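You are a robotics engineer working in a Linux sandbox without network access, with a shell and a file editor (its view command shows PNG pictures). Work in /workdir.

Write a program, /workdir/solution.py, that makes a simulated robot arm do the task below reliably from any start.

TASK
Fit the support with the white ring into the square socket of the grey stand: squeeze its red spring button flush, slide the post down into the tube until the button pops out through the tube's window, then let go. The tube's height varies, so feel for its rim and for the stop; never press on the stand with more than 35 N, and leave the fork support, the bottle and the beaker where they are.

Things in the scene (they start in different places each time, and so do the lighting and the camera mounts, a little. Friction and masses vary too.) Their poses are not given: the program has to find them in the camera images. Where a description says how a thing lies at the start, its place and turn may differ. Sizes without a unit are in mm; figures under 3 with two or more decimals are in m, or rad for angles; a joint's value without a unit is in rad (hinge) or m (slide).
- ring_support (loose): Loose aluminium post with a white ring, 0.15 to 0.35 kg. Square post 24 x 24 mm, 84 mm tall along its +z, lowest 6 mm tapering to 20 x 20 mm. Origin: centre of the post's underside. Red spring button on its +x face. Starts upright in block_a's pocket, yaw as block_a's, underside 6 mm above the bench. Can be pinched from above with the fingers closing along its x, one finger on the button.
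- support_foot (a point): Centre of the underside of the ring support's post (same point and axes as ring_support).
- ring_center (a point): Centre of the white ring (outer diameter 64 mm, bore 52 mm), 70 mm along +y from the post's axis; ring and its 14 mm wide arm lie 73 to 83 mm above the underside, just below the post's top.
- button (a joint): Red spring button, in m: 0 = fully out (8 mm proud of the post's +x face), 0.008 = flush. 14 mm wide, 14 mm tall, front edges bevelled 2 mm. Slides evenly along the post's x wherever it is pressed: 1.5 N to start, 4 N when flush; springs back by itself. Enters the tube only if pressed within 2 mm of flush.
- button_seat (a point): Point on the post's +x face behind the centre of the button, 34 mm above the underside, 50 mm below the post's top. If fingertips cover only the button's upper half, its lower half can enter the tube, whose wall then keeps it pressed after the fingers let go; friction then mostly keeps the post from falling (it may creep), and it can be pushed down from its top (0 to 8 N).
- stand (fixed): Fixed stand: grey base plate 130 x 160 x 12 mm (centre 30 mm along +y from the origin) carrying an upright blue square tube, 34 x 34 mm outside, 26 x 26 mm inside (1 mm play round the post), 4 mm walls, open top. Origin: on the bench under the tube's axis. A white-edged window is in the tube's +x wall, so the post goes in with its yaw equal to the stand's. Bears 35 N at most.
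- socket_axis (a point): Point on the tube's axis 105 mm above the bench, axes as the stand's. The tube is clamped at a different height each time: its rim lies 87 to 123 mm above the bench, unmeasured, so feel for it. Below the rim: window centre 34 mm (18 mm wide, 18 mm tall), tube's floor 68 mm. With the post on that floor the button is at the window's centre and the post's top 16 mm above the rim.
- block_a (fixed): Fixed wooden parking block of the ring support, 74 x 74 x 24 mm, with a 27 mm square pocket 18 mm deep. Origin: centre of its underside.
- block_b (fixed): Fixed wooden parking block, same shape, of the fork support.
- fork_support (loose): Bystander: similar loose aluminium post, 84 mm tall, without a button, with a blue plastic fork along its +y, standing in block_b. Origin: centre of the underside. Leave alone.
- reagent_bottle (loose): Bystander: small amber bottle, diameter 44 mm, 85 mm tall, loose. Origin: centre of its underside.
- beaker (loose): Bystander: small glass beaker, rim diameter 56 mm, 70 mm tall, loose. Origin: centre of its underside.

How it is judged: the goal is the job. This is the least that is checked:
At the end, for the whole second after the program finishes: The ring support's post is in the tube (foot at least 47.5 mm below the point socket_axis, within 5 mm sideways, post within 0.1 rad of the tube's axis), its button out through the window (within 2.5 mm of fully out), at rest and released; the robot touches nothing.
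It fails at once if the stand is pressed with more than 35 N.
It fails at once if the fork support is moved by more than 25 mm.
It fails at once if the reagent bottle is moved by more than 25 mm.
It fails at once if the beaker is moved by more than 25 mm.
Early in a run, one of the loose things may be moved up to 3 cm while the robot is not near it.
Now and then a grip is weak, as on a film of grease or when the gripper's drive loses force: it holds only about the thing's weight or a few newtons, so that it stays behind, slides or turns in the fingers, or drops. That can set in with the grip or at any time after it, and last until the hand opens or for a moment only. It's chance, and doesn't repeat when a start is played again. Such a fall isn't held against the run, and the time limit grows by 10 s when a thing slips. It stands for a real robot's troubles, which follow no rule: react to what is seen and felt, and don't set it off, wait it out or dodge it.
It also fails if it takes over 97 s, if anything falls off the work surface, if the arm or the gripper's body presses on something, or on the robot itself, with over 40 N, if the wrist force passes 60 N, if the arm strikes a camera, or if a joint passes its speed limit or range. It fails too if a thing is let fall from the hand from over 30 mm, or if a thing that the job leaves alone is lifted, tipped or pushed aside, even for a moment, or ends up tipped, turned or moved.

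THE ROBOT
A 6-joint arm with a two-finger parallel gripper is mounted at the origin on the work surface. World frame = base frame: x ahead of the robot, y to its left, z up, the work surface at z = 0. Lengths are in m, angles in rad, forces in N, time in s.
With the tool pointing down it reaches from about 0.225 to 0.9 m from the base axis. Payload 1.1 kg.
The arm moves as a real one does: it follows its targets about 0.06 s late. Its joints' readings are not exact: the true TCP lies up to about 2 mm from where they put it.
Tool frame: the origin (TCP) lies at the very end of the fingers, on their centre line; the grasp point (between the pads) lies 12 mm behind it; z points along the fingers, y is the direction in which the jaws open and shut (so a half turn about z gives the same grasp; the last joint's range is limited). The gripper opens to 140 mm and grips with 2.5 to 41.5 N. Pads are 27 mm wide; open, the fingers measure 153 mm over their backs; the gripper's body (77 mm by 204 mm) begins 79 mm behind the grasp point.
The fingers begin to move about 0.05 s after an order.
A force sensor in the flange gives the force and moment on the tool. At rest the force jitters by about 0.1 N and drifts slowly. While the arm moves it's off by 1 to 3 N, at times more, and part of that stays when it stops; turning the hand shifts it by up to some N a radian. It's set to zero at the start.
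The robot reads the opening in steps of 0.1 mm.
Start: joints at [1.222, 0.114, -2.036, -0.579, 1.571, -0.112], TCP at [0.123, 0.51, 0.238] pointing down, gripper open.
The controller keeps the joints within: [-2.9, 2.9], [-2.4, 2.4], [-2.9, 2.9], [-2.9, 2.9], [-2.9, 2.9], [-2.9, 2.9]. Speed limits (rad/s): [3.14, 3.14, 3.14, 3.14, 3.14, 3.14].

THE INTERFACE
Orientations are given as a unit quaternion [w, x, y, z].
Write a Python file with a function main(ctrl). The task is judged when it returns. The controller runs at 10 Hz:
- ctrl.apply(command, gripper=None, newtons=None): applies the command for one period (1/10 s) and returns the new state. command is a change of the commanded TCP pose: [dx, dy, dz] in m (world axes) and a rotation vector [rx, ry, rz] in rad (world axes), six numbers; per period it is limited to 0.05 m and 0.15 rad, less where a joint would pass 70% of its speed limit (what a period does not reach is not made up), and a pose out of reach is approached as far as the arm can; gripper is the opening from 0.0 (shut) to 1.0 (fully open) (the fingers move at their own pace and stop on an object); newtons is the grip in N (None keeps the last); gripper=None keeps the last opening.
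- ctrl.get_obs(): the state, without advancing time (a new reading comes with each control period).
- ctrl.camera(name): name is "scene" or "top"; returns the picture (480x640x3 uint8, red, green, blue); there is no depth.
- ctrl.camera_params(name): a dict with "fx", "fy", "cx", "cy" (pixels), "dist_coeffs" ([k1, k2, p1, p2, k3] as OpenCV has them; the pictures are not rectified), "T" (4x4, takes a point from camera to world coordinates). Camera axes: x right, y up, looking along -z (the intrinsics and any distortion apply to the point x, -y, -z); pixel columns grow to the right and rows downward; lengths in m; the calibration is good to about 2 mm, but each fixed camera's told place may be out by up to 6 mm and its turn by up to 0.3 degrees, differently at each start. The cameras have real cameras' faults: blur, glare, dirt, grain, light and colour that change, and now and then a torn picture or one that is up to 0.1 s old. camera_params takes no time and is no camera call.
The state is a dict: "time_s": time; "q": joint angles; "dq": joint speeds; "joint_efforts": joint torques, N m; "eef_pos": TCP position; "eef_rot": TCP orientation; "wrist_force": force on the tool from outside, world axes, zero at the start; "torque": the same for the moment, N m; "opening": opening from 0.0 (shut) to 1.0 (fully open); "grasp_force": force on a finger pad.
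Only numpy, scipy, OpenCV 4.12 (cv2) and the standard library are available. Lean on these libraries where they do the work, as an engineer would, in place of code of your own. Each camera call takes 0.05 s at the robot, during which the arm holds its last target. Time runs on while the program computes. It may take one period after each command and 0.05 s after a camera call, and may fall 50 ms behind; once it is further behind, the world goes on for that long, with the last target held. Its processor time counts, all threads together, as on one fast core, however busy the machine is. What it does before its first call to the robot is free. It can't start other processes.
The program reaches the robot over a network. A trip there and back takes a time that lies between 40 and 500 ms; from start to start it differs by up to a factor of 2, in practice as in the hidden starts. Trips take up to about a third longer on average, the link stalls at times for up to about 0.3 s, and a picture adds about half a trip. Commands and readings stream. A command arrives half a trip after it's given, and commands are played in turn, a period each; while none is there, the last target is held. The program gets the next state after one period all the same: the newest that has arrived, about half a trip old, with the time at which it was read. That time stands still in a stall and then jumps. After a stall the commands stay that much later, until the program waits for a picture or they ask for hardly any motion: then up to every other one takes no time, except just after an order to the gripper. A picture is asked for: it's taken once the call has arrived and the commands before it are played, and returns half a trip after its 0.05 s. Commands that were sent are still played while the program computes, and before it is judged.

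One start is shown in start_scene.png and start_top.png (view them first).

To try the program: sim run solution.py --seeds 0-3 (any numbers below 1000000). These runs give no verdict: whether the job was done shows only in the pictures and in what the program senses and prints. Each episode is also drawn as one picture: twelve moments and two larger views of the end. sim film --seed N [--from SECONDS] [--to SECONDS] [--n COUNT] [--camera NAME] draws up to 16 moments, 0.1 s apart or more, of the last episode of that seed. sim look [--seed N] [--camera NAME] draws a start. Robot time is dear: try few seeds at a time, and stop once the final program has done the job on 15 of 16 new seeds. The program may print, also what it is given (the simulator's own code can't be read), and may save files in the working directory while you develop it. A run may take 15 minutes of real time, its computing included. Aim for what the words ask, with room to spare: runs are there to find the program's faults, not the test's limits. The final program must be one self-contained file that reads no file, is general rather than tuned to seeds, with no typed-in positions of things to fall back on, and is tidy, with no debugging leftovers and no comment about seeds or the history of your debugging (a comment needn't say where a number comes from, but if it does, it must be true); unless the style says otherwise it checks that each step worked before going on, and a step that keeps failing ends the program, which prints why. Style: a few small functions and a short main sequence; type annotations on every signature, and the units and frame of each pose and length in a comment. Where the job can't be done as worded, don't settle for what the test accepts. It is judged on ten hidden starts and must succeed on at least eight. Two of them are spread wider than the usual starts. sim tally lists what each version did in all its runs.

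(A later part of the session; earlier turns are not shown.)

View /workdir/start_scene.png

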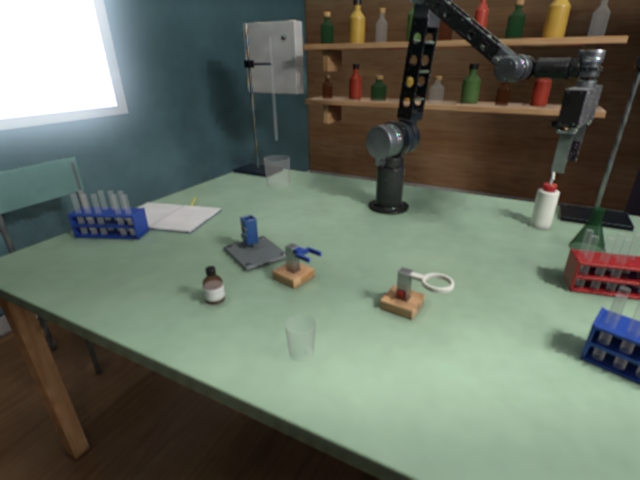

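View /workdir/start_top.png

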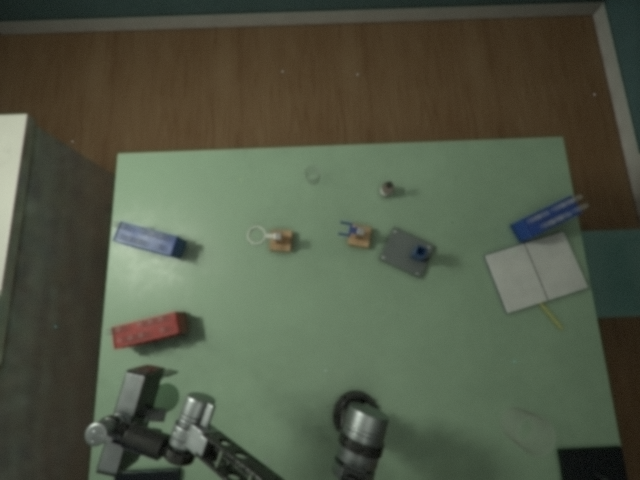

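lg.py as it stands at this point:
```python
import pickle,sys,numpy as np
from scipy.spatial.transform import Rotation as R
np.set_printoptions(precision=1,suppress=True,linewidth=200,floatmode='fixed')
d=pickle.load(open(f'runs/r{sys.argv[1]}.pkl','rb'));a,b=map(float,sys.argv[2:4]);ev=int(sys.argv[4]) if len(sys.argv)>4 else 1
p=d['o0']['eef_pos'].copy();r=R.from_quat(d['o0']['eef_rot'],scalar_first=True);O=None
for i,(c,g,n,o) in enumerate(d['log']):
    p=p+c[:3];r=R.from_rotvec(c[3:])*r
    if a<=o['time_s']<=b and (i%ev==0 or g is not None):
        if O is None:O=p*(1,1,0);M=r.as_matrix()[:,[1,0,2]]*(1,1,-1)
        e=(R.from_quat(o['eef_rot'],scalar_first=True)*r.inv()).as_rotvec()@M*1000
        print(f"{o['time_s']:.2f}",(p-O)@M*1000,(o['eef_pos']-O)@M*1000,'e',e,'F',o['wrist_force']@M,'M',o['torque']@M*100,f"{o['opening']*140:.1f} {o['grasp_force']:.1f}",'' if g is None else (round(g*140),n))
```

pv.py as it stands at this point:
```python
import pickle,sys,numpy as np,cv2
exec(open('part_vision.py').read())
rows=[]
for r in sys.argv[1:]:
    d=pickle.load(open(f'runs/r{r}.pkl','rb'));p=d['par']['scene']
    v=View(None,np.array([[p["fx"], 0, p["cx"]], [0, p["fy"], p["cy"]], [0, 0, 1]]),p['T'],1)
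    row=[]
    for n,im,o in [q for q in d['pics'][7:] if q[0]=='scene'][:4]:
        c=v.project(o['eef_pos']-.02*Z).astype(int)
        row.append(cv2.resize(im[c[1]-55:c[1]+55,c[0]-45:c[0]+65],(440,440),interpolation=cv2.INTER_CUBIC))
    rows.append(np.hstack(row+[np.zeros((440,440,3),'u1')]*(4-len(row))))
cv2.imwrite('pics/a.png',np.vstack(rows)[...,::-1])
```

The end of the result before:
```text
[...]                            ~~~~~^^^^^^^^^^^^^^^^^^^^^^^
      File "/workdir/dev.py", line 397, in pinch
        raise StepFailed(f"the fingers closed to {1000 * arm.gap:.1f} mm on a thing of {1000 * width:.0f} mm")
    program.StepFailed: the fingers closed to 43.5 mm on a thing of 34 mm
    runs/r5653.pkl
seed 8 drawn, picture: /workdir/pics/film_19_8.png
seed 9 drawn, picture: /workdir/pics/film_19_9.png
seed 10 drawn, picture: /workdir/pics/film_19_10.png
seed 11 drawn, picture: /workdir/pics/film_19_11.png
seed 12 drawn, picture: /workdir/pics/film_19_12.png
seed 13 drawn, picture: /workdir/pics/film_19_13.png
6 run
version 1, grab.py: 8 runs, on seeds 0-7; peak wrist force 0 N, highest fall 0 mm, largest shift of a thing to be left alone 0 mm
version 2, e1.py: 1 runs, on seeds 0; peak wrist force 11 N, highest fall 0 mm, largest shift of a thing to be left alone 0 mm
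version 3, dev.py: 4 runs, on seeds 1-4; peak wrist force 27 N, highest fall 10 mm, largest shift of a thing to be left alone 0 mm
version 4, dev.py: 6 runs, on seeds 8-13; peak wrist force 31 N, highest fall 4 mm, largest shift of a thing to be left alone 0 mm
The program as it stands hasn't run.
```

```bash
cd /workdir; python3 lg.py 5653 7.5 16.5 3; echo; python3 lg.py 6439 37 42.5|cut -c1-8,24-48,66-; echo; cat > pk.py <<'E'
import pickle,sys,numpy as np
for r in sys.argv[1:]:
    d=pickle.load(open(f'runs/r{r}.pkl','rb'))
    t=np.array([l[3]['time_s'] for l in d['log']]);F=np.array([l[3]['wrist_force'] for l in d['log']]);n=np.linalg.norm(F,axis=1)
    print(r,[(round(t[i],1),round(n[i]),F[i].round().astype(int).tolist()) for i in range(len(t)) if n[i]>14 and n[i]==n[max(0,i-12):i+12].max()])
E
python3 pk.py 2309 6439 0847 2396 8659 | sed 's/np.float64//g'; python3 pv.py 2309 6439 0847 2396
```

View /workdir/pics/a.png

View /workdir/pics/film_19_13.png

```text
7.56 [  0.0  -0.1 174.6] [ -88.1 -164.7  206.8] e [  1.6   0.6 633.0] F [-0.8 -0.1  0.6] M [-2.1 -3.2  0.2] 64.0 0.0 
7.85 [ 34.0  63.6 162.7] [-35.0 -65.6 187.8] e [  0.9  -0.4 495.9] F [-2.7  2.4  1.0] M [ 1.7 -3.6 -3.4] 64.0 0.0 
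8.15 [ 41.6  77.8 155.9] [ 11.9  22.1 171.0] e [  0.7  -0.8 212.7] F [-2.8  4.2  0.6] M [ 4.5 -3.8 -9.1] 64.0 0.0 
8.44 [ 41.6  77.8 118.9] [ 38.3  72.2 161.6] e [ 2.2 -0.4 21.8] F [-3.0  5.7  0.6] M [  6.3  -4.7 -12.7] 64.0 0.0 
8.76 [ 41.6  77.8 104.5] [ 40.6  79.2 148.7] e [ 5.8  0.9 -0.5] F [-1.9  2.7  1.5] M [ 0.5 -0.4 -8.3] 64.0 0.0 
9.03 [ 41.6  77.8 104.5] [ 41.2  77.7 111.3] e [-0.1 -1.4 -0.5] F [-2.6  4.3 -0.4] M [ -0.4  -0.7 -11.5] 64.0 0.0 
9.35 [ 41.6  77.8 104.5] [ 41.2  77.9 104.7] e [ 1.0 -1.2 -0.5] F [-1.8  3.7  0.0] M [ 2.0 -1.1 -8.6] 64.0 0.0 
9.66 [ 42.0  77.6 104.0] [ 41.0  77.9 105.1] e [ 3.2 -2.0 -0.6] F [-2.0  3.7 -0.3] M [ 1.7 -1.4 -8.9] 64.0 0.0 
9.94 [42.0 77.6 82.0] [ 40.9  77.9 105.1] e [ 3.2 -2.0 -0.4] F [-2.2  4.1 -0.1] M [  0.3  -0.9 -10.0] 64.0 0.0 
10.25 [42.0 77.6 78.0] [ 40.0  79.4 100.9] e [7.8 1.1 0.9] F [-3.0  4.4  1.6] M [ -0.1  -1.2 -10.3] 64.0 0.0 
10.56 [42.0 77.6 78.0] [41.2 77.1 77.0] e [-0.9 -2.1  0.6] F [-2.0  4.4  0.3] M [ 1.2 -0.8 -9.8] 64.0 0.0 
10.86 [42.0 77.6 78.0] [41.4 77.6 78.4] e [ 1.4 -1.1  0.1] F [-2.4  4.5 -0.0] M [  1.4  -2.1 -11.0] 64.0 0.0 
11.03 [42.0 77.6 78.0] [41.4 77.7 78.5] e [ 1.6 -1.0 -0.0] F [-2.8  4.3 -0.1] M [  1.3  -1.4 -11.3] 64.0 0.0 (0, 7.0)
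11.15 [42.0 77.6 78.0] [41.4 77.7 78.5] e [ 1.6 -1.0 -0.0] F [-2.8  4.6 -0.1] M [  1.1  -1.4 -11.7] 64.0 0.0 
11.47 [42.0 77.6 78.0] [42.2 77.8 78.5] e [ 2.1 -3.8 -0.4] F [ 6.1 -4.6  8.6] M [-201.1 -220.4  -34.6] 59.2 5.1 
11.76 [42.0 77.6 78.0] [44.8 77.1 78.3] e [-0.4 -8.3 -2.8] F [ 8.3 -8.6 10.6] M [-263.3 -259.3  -35.4] 53.6 7.8 
12.03 [44.9 76.7 78.0] [44.8 77.1 78.3] e [-0.4 -8.2 -2.8] F [ 8.4 -8.6 11.0] M [-262.5 -260.6  -34.5] 53.6 7.8 
12.35 [53.3 74.1 78.0] [44.8 77.1 78.3] e [-0.4 -8.3 -2.8] F [ 8.3 -8.3 10.5] M [-262.1 -260.4  -35.9] 53.6 7.8 
12.64 [53.3 74.1 78.0] [48.9 75.5 79.0] e [ 1.6  4.0 -0.5] F [-11.7  11.2 -10.8] M [133.6 170.2 -23.9] 45.2 6.9 
12.93 [53.3 74.1 78.0] [49.1 75.4 79.1] e [3.3 6.3 1.5] F [-14.2  13.4 -12.2] M [187.7 209.9 -33.8] 45.8 7.1 
13.27 [45.8 76.5 78.0] [49.1 75.4 79.1] e [3.3 6.3 1.5] F [-14.0  12.8 -12.1] M [187.5 210.5 -34.1] 45.8 7.1 
13.51 [45.8 76.5 78.0] [49.1 75.4 79.1] e [3.3 6.3 1.5] F [-13.7  13.3 -12.2] M [187.1 209.9 -32.9] 45.8 7.1 
13.84 [45.8 76.5 78.0] [48.2 75.9 79.0] e [ 0.6 -6.3 -2.6] F [ 6.5 -9.0 13.8] M [-274.5 -225.1  -32.2] 43.9 8.9 
14.17 [45.8 76.5 78.0] [48.2 75.9 79.0] e [ 0.6 -6.3 -2.6] F [ 6.1 -9.0 13.6] M [-275.7 -225.4  -32.4] 43.9 8.9 
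14.46 [52.4 74.4 78.0] [48.2 75.9 79.0] e [ 0.6 -6.3 -2.6] F [ 6.7 -9.1 13.8] M [-276.7 -224.9  -32.5] 43.9 8.9 
14.76 [52.4 74.4 78.0] [48.3 75.8 79.2] e [ 1.5 -0.7 -1.1] F [-4.5  3.1 -0.1] M [-22.2  21.3 -27.7] 44.1 8.2 
15.03 [52.4 74.4 78.0] [48.4 75.7 79.5] e [4.0 5.8 1.6] F [-13.3  10.1  -8.4] M [138.4 195.0 -29.3] 44.2 7.9 
15.32 [49.0 75.5 78.0] [48.4 75.7 79.5] e [4.0 5.8 1.6] F [-13.5  10.2  -8.5] M [137.7 193.9 -29.2] 44.2 7.9 
15.63 [45.6 76.5 78.0] [48.4 75.7 79.5] e [4.0 5.8 1.6] F [-13.5  10.6  -8.9] M [137.1 194.5 -29.9] 44.2 7.9 
15.96 [45.6 76.5 78.0] [48.0 76.1 79.2] e [ 1.2 -6.3 -2.5] F [ 5.9 -9.9 15.3] M [-297.0 -220.5  -35.0] 43.5 9.7 
16.26 [45.6 76.5 78.0] [48.0 76.1 79.2] e [ 1.2 -6.3 -2.6] F [ 6.1 -9.9 15.5] M [-294.4 -221.6  -33.6] 43.5 9.7 

37.03 [-[  0.5   0.5 100.1] e [ 2-6.1 -0.5  5.2] M [-30.8 137.5   0.2] 23.9 41.6 
37.11 [-[  0.6   0.5 100.1] e [ 2-11.6  -1.8  13.1] M [-60.5 261.7   2.2] 23.9 43.2 
37.23 [-[  0.6   0.5 100.1] e [ 2-13.3  -1.9  15.7] M [-69.1 303.4   4.2] 24.0 43.2 
37.32 [ 4] [  0.6   0.5 100.1] e F [-13.5  -2.0  15.7] M [-68.2 305.0   3.1] 24.0 43.2 
37.42 [ 4] [  0.6   0.5 100.1] e F [-13.3  -2.2  16.0] M [-69.2 304.1   3.5] 24.0 43.3 (0, 2.5)
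37.50 [ 4] [  0.6   0.5 100.1] e F [-12.7  -1.8  15.7] M [-65.6 293.3   3.9] 24.0 43.1 
37.63 [ 4] [  0.4   0.5 100.2] e F [ 1.0  1.6 -2.1] M [  8.6 -20.1  -3.5] 23.9 41.0 
37.73 [ 4] [  0.0   0.3 100.2] e F [ 1.7  1.9 -3.3] M [ -0.2 -34.4  -0.6] 25.8 2.5 
37.83 [ 4] [ -0.0   0.3 100.2] e  1.7  1.4 -3.5] M [ -0.6 -37.6   1.8] 25.8 2.5 
37.91 [ 4] [ -0.0   0.3 100.3] e  2.0  1.7 -3.6] M [ -0.5 -39.6   0.4] 25.8 2.5 
38.02 [ 4] [ -0.0   0.3 100.5] e  1.8  0.8 -3.6] M [  0.4 -32.6   0.1] 25.8 2.5 
38.12 [ 4] [ -0.0   0.3 100.8] e  1.7  1.2 -3.6] M [  0.1 -28.2   0.6] 25.8 2.5 
38.23 [ 4] [  0.0   0.3 100.9] e  1.5  1.1 -3.8] M [ -0.7 -25.4   1.3] 25.8 2.5 
38.32 [ 4] [  0.0   0.3 100.9] e  1.1  1.0 -3.8] M [ -0.2 -22.6  -0.2] 25.8 2.5 (22, None)
38.41 [ 4] [  0.0   0.3 100.9] e  1.5  0.9 -3.7] M [  0.6 -20.3   0.0] 25.8 2.5 (22, None)
38.52 [ 4] [  0.0   0.3 101.0] e  1.0  1.1 -3.8] M [  0.3 -17.0   0.7] 25.8 2.5 (22, None)
38.62 [ 4] [  0.0   0.4 101.0] e  1.0  0.9 -3.8] M [ -0.8 -15.0   1.0] 25.8 2.5 (23, None)
38.71 [ 4] [  0.0   0.4 101.0] e  0.7  1.0 -3.8] M [ -2.8 -13.8   0.7] 25.8 2.5 (23, None)
38.83 [ 4] [  0.0   0.4 101.0] e  0.9  1.2 -3.6] M [ -2.8 -11.1   0.2] 25.8 2.5 (23, None)
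38.92 [ 4] [  0.0   0.4 101.0] e  0.8  1.0 -3.9] M [ -4.4 -11.2   1.1] 25.8 2.5 (23, None)
38.99 [ 4] [  0.0   0.4 101.0] e  0.9  0.9 -3.9] M [-4.3 -8.8  0.8] 25.8 2.5 (23, None)
39.12 [ 4] [  0.0   0.4 101.0] e  0.7  0.6 -3.8] M [-5.3 -8.1  1.7] 25.8 2.5 (24, None)
39.23 [ 4] [  0.0   0.4 101.0] e  0.7  0.6 -3.6] M [-5.8 -8.2  1.1] 25.8 2.5 (24, None)
39.33 [ 4] [  0.0   0.4 101.0] e  1.0  0.8 -3.8] M [-6.1 -7.0 -0.1] 25.8 2.5 (24, None)
39.42 [ 4] [  0.0   0.4 101.0] e  0.8  0.9 -3.8] M [-5.8 -6.8  1.3] 25.8 2.5 (24, None)
39.53 [ 4] [  0.0   0.4 101.0] e  0.4  0.8 -3.7] M [-5.4 -6.3  0.7] 25.8 2.5 (24, None)
39.62 [ 4] [  0.0   0.4 101.0] e  0.6  0.7 -3.6] M [-5.9 -6.0  0.6] 25.8 2.5 (25, None)
39.72 [ 4] [  0.0   0.4 101.0] e  0.8  0.9 -3.4] M [-5.0 -6.5  1.2] 25.8 2.5 (25, None)
39.83 [ 4] [  0.0   0.4 101.0] e  0.7  0.5 -3.5] M [-6.1 -6.8  2.0] 25.8 2.5 (25, None)
39.89 [ 4] [  0.0   0.4 101.0] e  0.4  0.9 -3.8] M [-5.1 -6.4  0.2] 25.8 2.5 (25, None)
40.03 [ 4] [  0.0   0.4 101.0] e  0.6  0.7 -3.7] M [-5.6 -6.8  0.7] 25.8 2.5 (25, None)
40.12 [ 4] [  0.0   0.4 101.0] e  0.8  0.8 -3.6] M [-6.4 -6.6  0.5] 25.8 2.5 (26, None)
40.21 [ 4] [  0.0   0.4 101.0] e  0.6  1.1 -3.7] M [-5.6 -6.7  0.1] 25.8 2.5 (26, None)
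40.33 [ 4] [  0.0   0.4 101.0] e  0.5  0.9 -4.0] M [-5.9 -5.9  0.1] 25.8 2.5 (26, None)
40.41 [ 4] [  0.0   0.4 101.0] e  0.7  0.9 -3.8] M [-6.1 -7.9  1.8] 25.8 2.5 (26, None)
40.52 [ 4] [  0.0   0.4 101.0] e  0.8  0.6 -3.9] M [-5.1 -7.4  0.9] 25.8 2.4 (26, None)
40.63 [ 4] [  0.0   0.4 101.0] e  0.9  0.4 -3.4] M [-5.1 -3.4  1.4] 26.0 1.4 (27, None)
40.72 [ 4] [  0.0   0.4 101.1] e -0.3  0.9 -2.9] M [-4.7 12.1  1.4] 26.1 1.0 (27, None)
40.83 [ 4] [  0.0   0.5 101.2] e -0.9  1.0 -2.4] M [-3.9 18.2  1.8] 26.2 0.5 (27, None)
40.92 [ 4] [  0.1   0.5 101.4] e F [ 0.2  0.6 -2.1] M [-1.7 14.2  1.1] 26.5 0.4 (27, None)
41.00 [ 4] [  0.2   0.6 101.4] e F [-0.6  0.6 -1.9] M [ 2.0 17.6  1.1] 26.5 0.5 (27, None)
41.12 [ 4] [  0.6   0.6 101.8] e F [ 0.8  0.4 -0.8] M [-1.0  0.3 -0.6] 26.8 0.0 (28, None)
41.23 [ 4] [  0.8   0.7 102.1] e F [ 0.8 -0.1 -0.6] M [-0.1  1.4  0.8] 27.1 0.0 (28, None)
41.33 [ 4] [  0.8   0.7 102.1] e F [ 0.8  0.3 -0.8] M [-0.2 -0.5  0.5] 27.2 0.0 (28, None)
41.42 [ 4] [  0.8   0.7 102.1] e F [ 0.6  0.5 -1.0] M [0.3 0.1 0.4] 27.5 0.0 (28, None)
41.53 [ 4] [  0.8   0.7 102.1] e F [ 0.7  0.3 -0.9] M [ 0.6 -0.2  0.8] 27.7 0.0 (28, None)
41.62 [ 4] [  0.8   0.7 102.1] e F [ 0.5  0.6 -0.8] M [ 2.1 -0.2  0.5] 27.8 0.0 (29, None)
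41.73 [ 4] [  0.8   0.7 102.1] e F [ 0.9  0.4 -1.0] M [0.8 0.4 1.1] 28.1 0.0 (29, None)
41.81 [ 4] [  0.8   0.7 102.1] e F [ 0.7  0.3 -0.9] M [1.2 0.4 0.7] 28.2 0.0 (29, None)
41.92 [ 4] [  0.8   0.7 102.1] e F [ 0.4  0.4 -1.0] M [-0.5  1.3 -0.1] 28.5 0.0 (45, 10)
42.02 [ 4] [  0.8   0.7 102.1] e F [ 0.4  0.7 -0.7] M [ 1.3 -0.3  0.8] 28.6 0.0 
42.13 [ 4] [  0.8   0.7 102.1] e F [ 0.6  0.3 -0.6] M [ 1.1 -0.3  0.6] 28.9 0.0 
42.22 [ 4] [  0.8   0.7 102.1] e F [ 0.5  0.2 -0.8] M [0.3 0.7 1.2] 29.8 0.0 
42.33 [ 4] [  0.8   0.7 102.1] e F [ 0.6  0.5 -0.6] M [-1.0  0.8 -0.6] 43.0 0.0 
42.42 [ 4] [  0.8   0.7 102.1] e F [ 0.7  0.4 -0.9] M [0.9 0.8 0.8] 44.6 0.0 

2309 [((17.6), 18, [-12, -3, 13]), ((22.7), 26, [-11, 5, 23])]
6439 [((15.2), 16, [-12, -5, 10]), ((18.6), 29, [-15, -6, 24]), ((37.4), 21, [-13, -5, 16]), ((50.4), 17, [-6, -3, 16])]
0847 [((11.5), 16, [-8, -10, 9]), ((21.0), 32, [-16, -8, 26]), ((42.7), 22, [-13, -6, 17])]
2396 [((10.6), 16, [-1, 14, 7]), ((15.6), 18, [12, -7, -12]), ((18.8), 25, [-11, 9, 20]), ((37.5), 20, [-9, 6, 16]), ((50.6), 21, [-9, 7, 18])]
8659 [((11.0), 19, [-11, -10, 12]), ((20.0), 23, [-13, -5, 19]), ((41.5), 25, [-14, -6, 20])]
```

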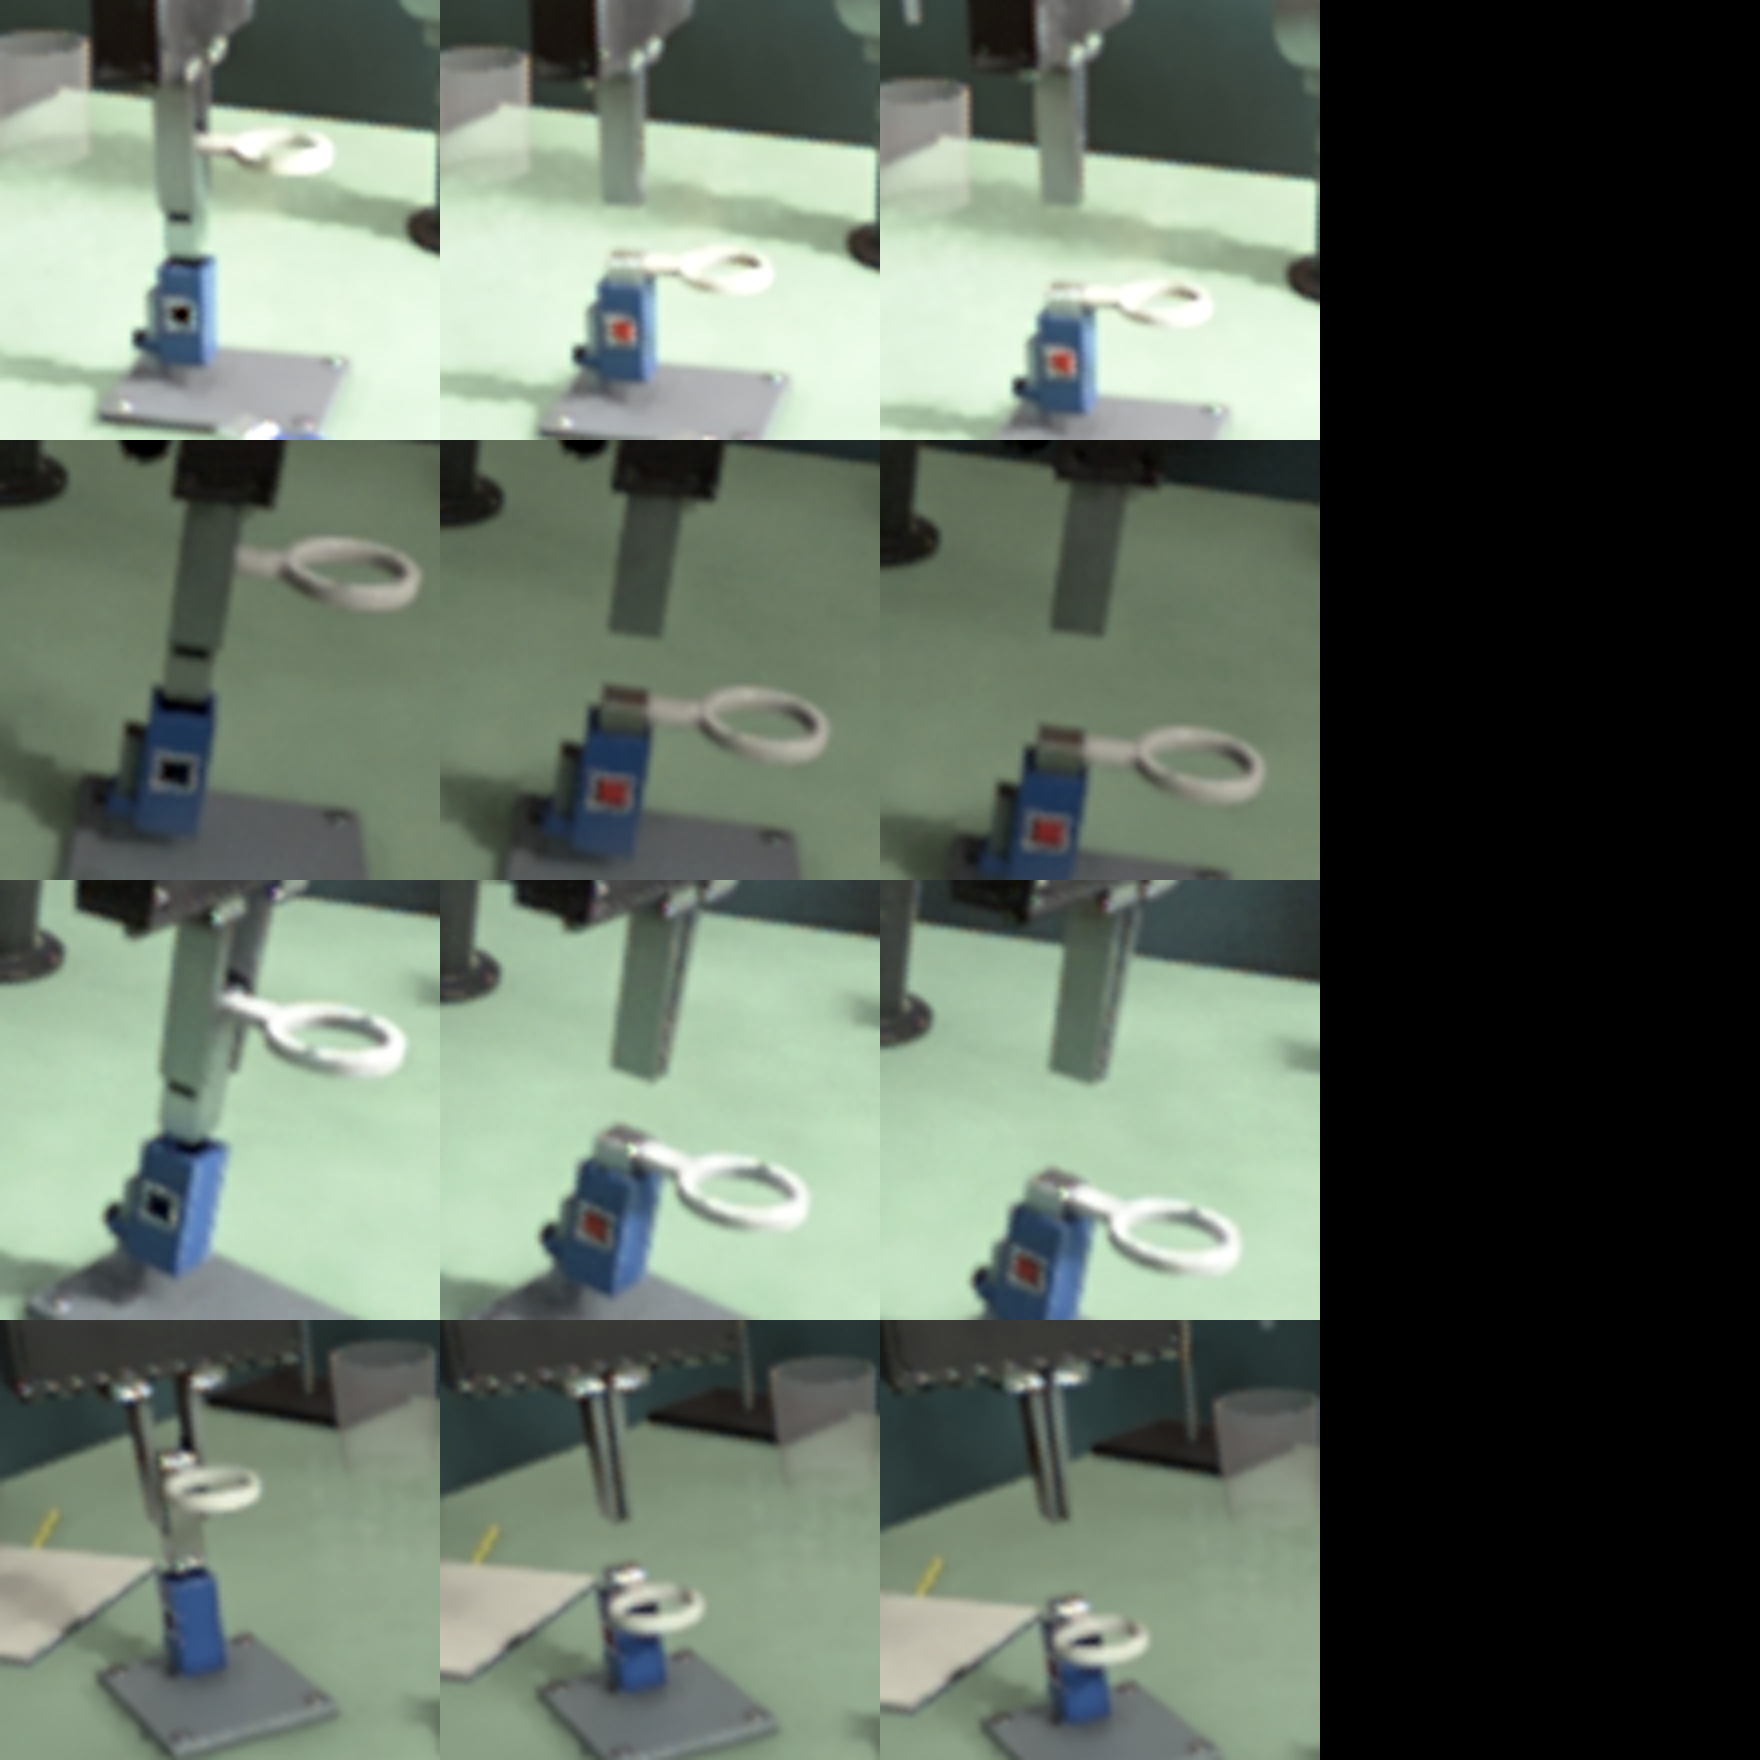

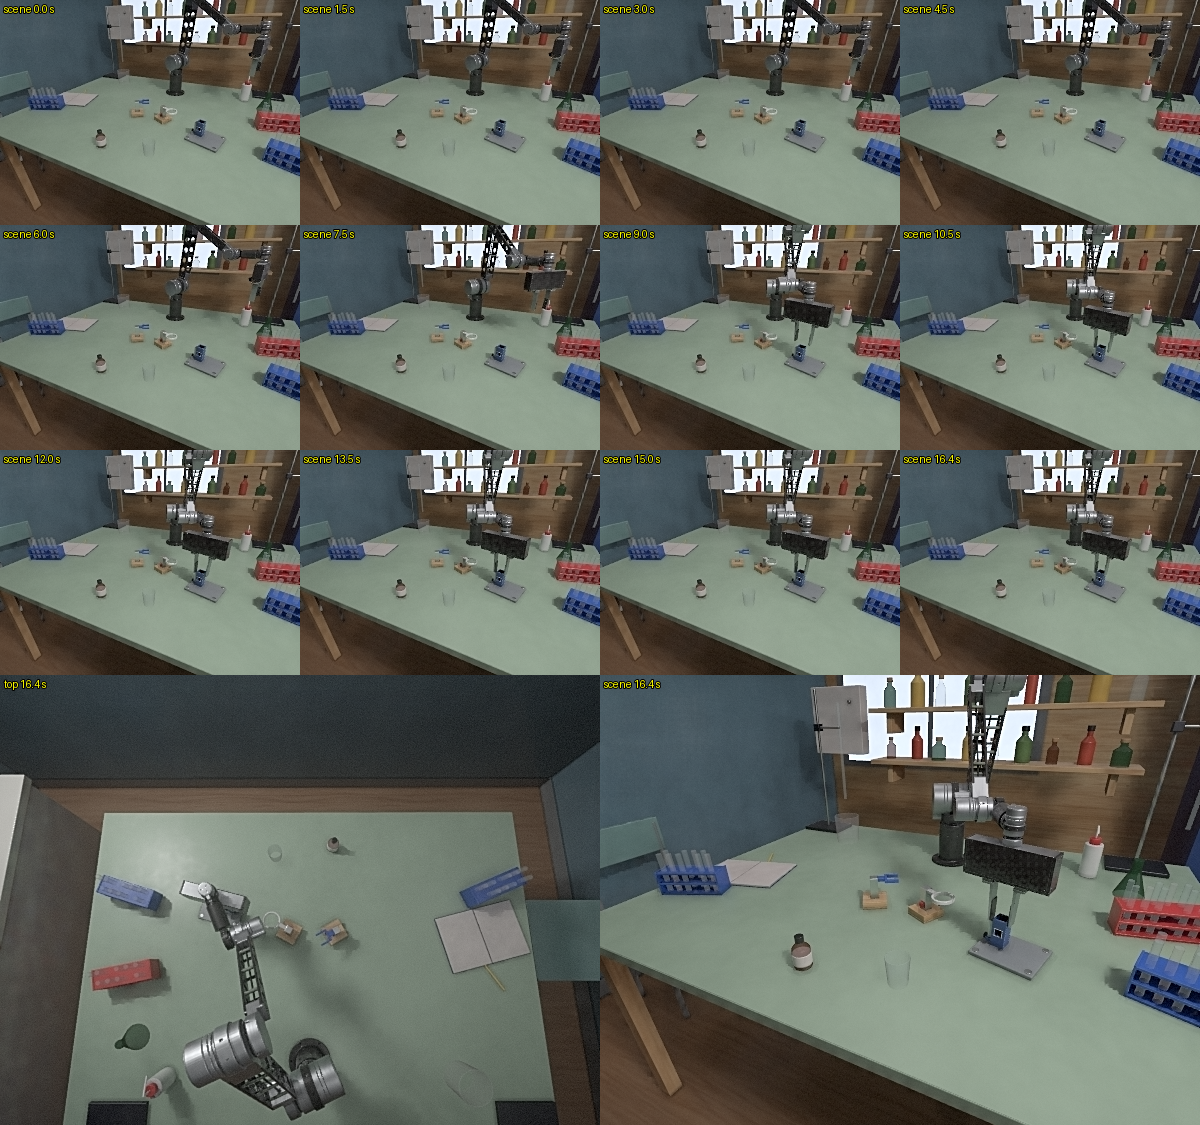

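```bash
cd /workdir; cat > ov.py <<'E'
import pickle,sys,glob,numpy as np,cv2,os
os.environ['OMP_NUM_THREADS']='1'
from multiprocessing import Pool
exec(open('part_vision.py').read())
cv2.setNumThreads(1)
np.set_printoptions(precision=3,suppress=True,linewidth=200)
class Fake:
    def __init__(s,f):
        d=pickle.load(open(f,'rb'))
        if 'par' in d: s.par=d['par']; s.im={n:[i for m,i,o in d['pics'] if m==n] for n in s.par}
        else: s.par={n:d[n+'_p'] for n in('top','scene')}; s.im={n:list(d[n]) for n in s.par}
    def camera_params(s,n): return s.par[n]
    def camera(s,n): return s.im[n].pop(0)
def wire(v,parts,N=220):
    c=np.array([f[1] for q in parts for f in q if f[0][:6] not in('white6','white7','white5') and f[0][:2]!='cl'])
    c=c[(np.cross(c[:, 2] - c[:, 0], c[:, 3] - c[:, 1]) * (v.T[:3,3] - c[:, 0])).sum(1) > 0]
    px=v.project(c); lo=px.reshape(-1,2).min(0).astype(int)-8; n=int((px.reshape(-1,2).max(0)-lo).max())+9
    im=v.image[lo[1]:lo[1]+n,lo[0]:lo[0]+n]; im=im*230/np.percentile(im,99)
    im=cv2.resize(im,(N,N),interpolation=cv2.INTER_CUBIC).clip(0,255).astype('u1')
    cv2.polylines(im,list((((px-lo+.5)*N/n-.5)*16).astype('i4')),True,(255,0,0),1,cv2.LINE_AA,4)
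    return im
def one(f):
    t,s=survey(Fake(f))
    print(f,spot_stand(t.view)[3].round(2),t.stand,(s.stand-t.stand)*1000,t.parked[[0,1,3]],(s.parked-t.parked)[[0,1,3]]*1000,flush=True)
    return np.hstack([wire(t.view,stand_model(t.stand)),wire(s.view,stand_model(s.stand)),wire(t.view,parked_model(t.parked)),wire(s.view,parked_model(s.parked))])
if __name__=='__main__':
    r=Pool(4).map(one,sys.argv[1:] or sorted(glob.glob('runs/*')+glob.glob('data/*')))
    r+=[r[0]*0]*(len(r)%2)
    cv2.imwrite('pics/a.png',np.hstack([np.vstack(r[::2]),np.vstack(r[1::2])])[...,::-1])
E
OPENBLAS_NUM_THREADS=1 python3 ov.py runs/r5653.pkl runs/r2309.pkl
```

View /workdir/pics/a.png

```text
runs/r2309.pkl 0.2 [ 0.413 -0.092  0.112  0.205] [  4.708   1.732 -11.488 -32.472] [0.51  0.277 0.223] [  7.975   2.385 -43.175]
runs/r5653.pkl -0.39 [ 0.55   0.308  0.092 -0.258] [-9.155 -2.622 -1.693 -3.122] [ 0.462  0.078 -0.495] [-6.38  -1.191  2.682]
```

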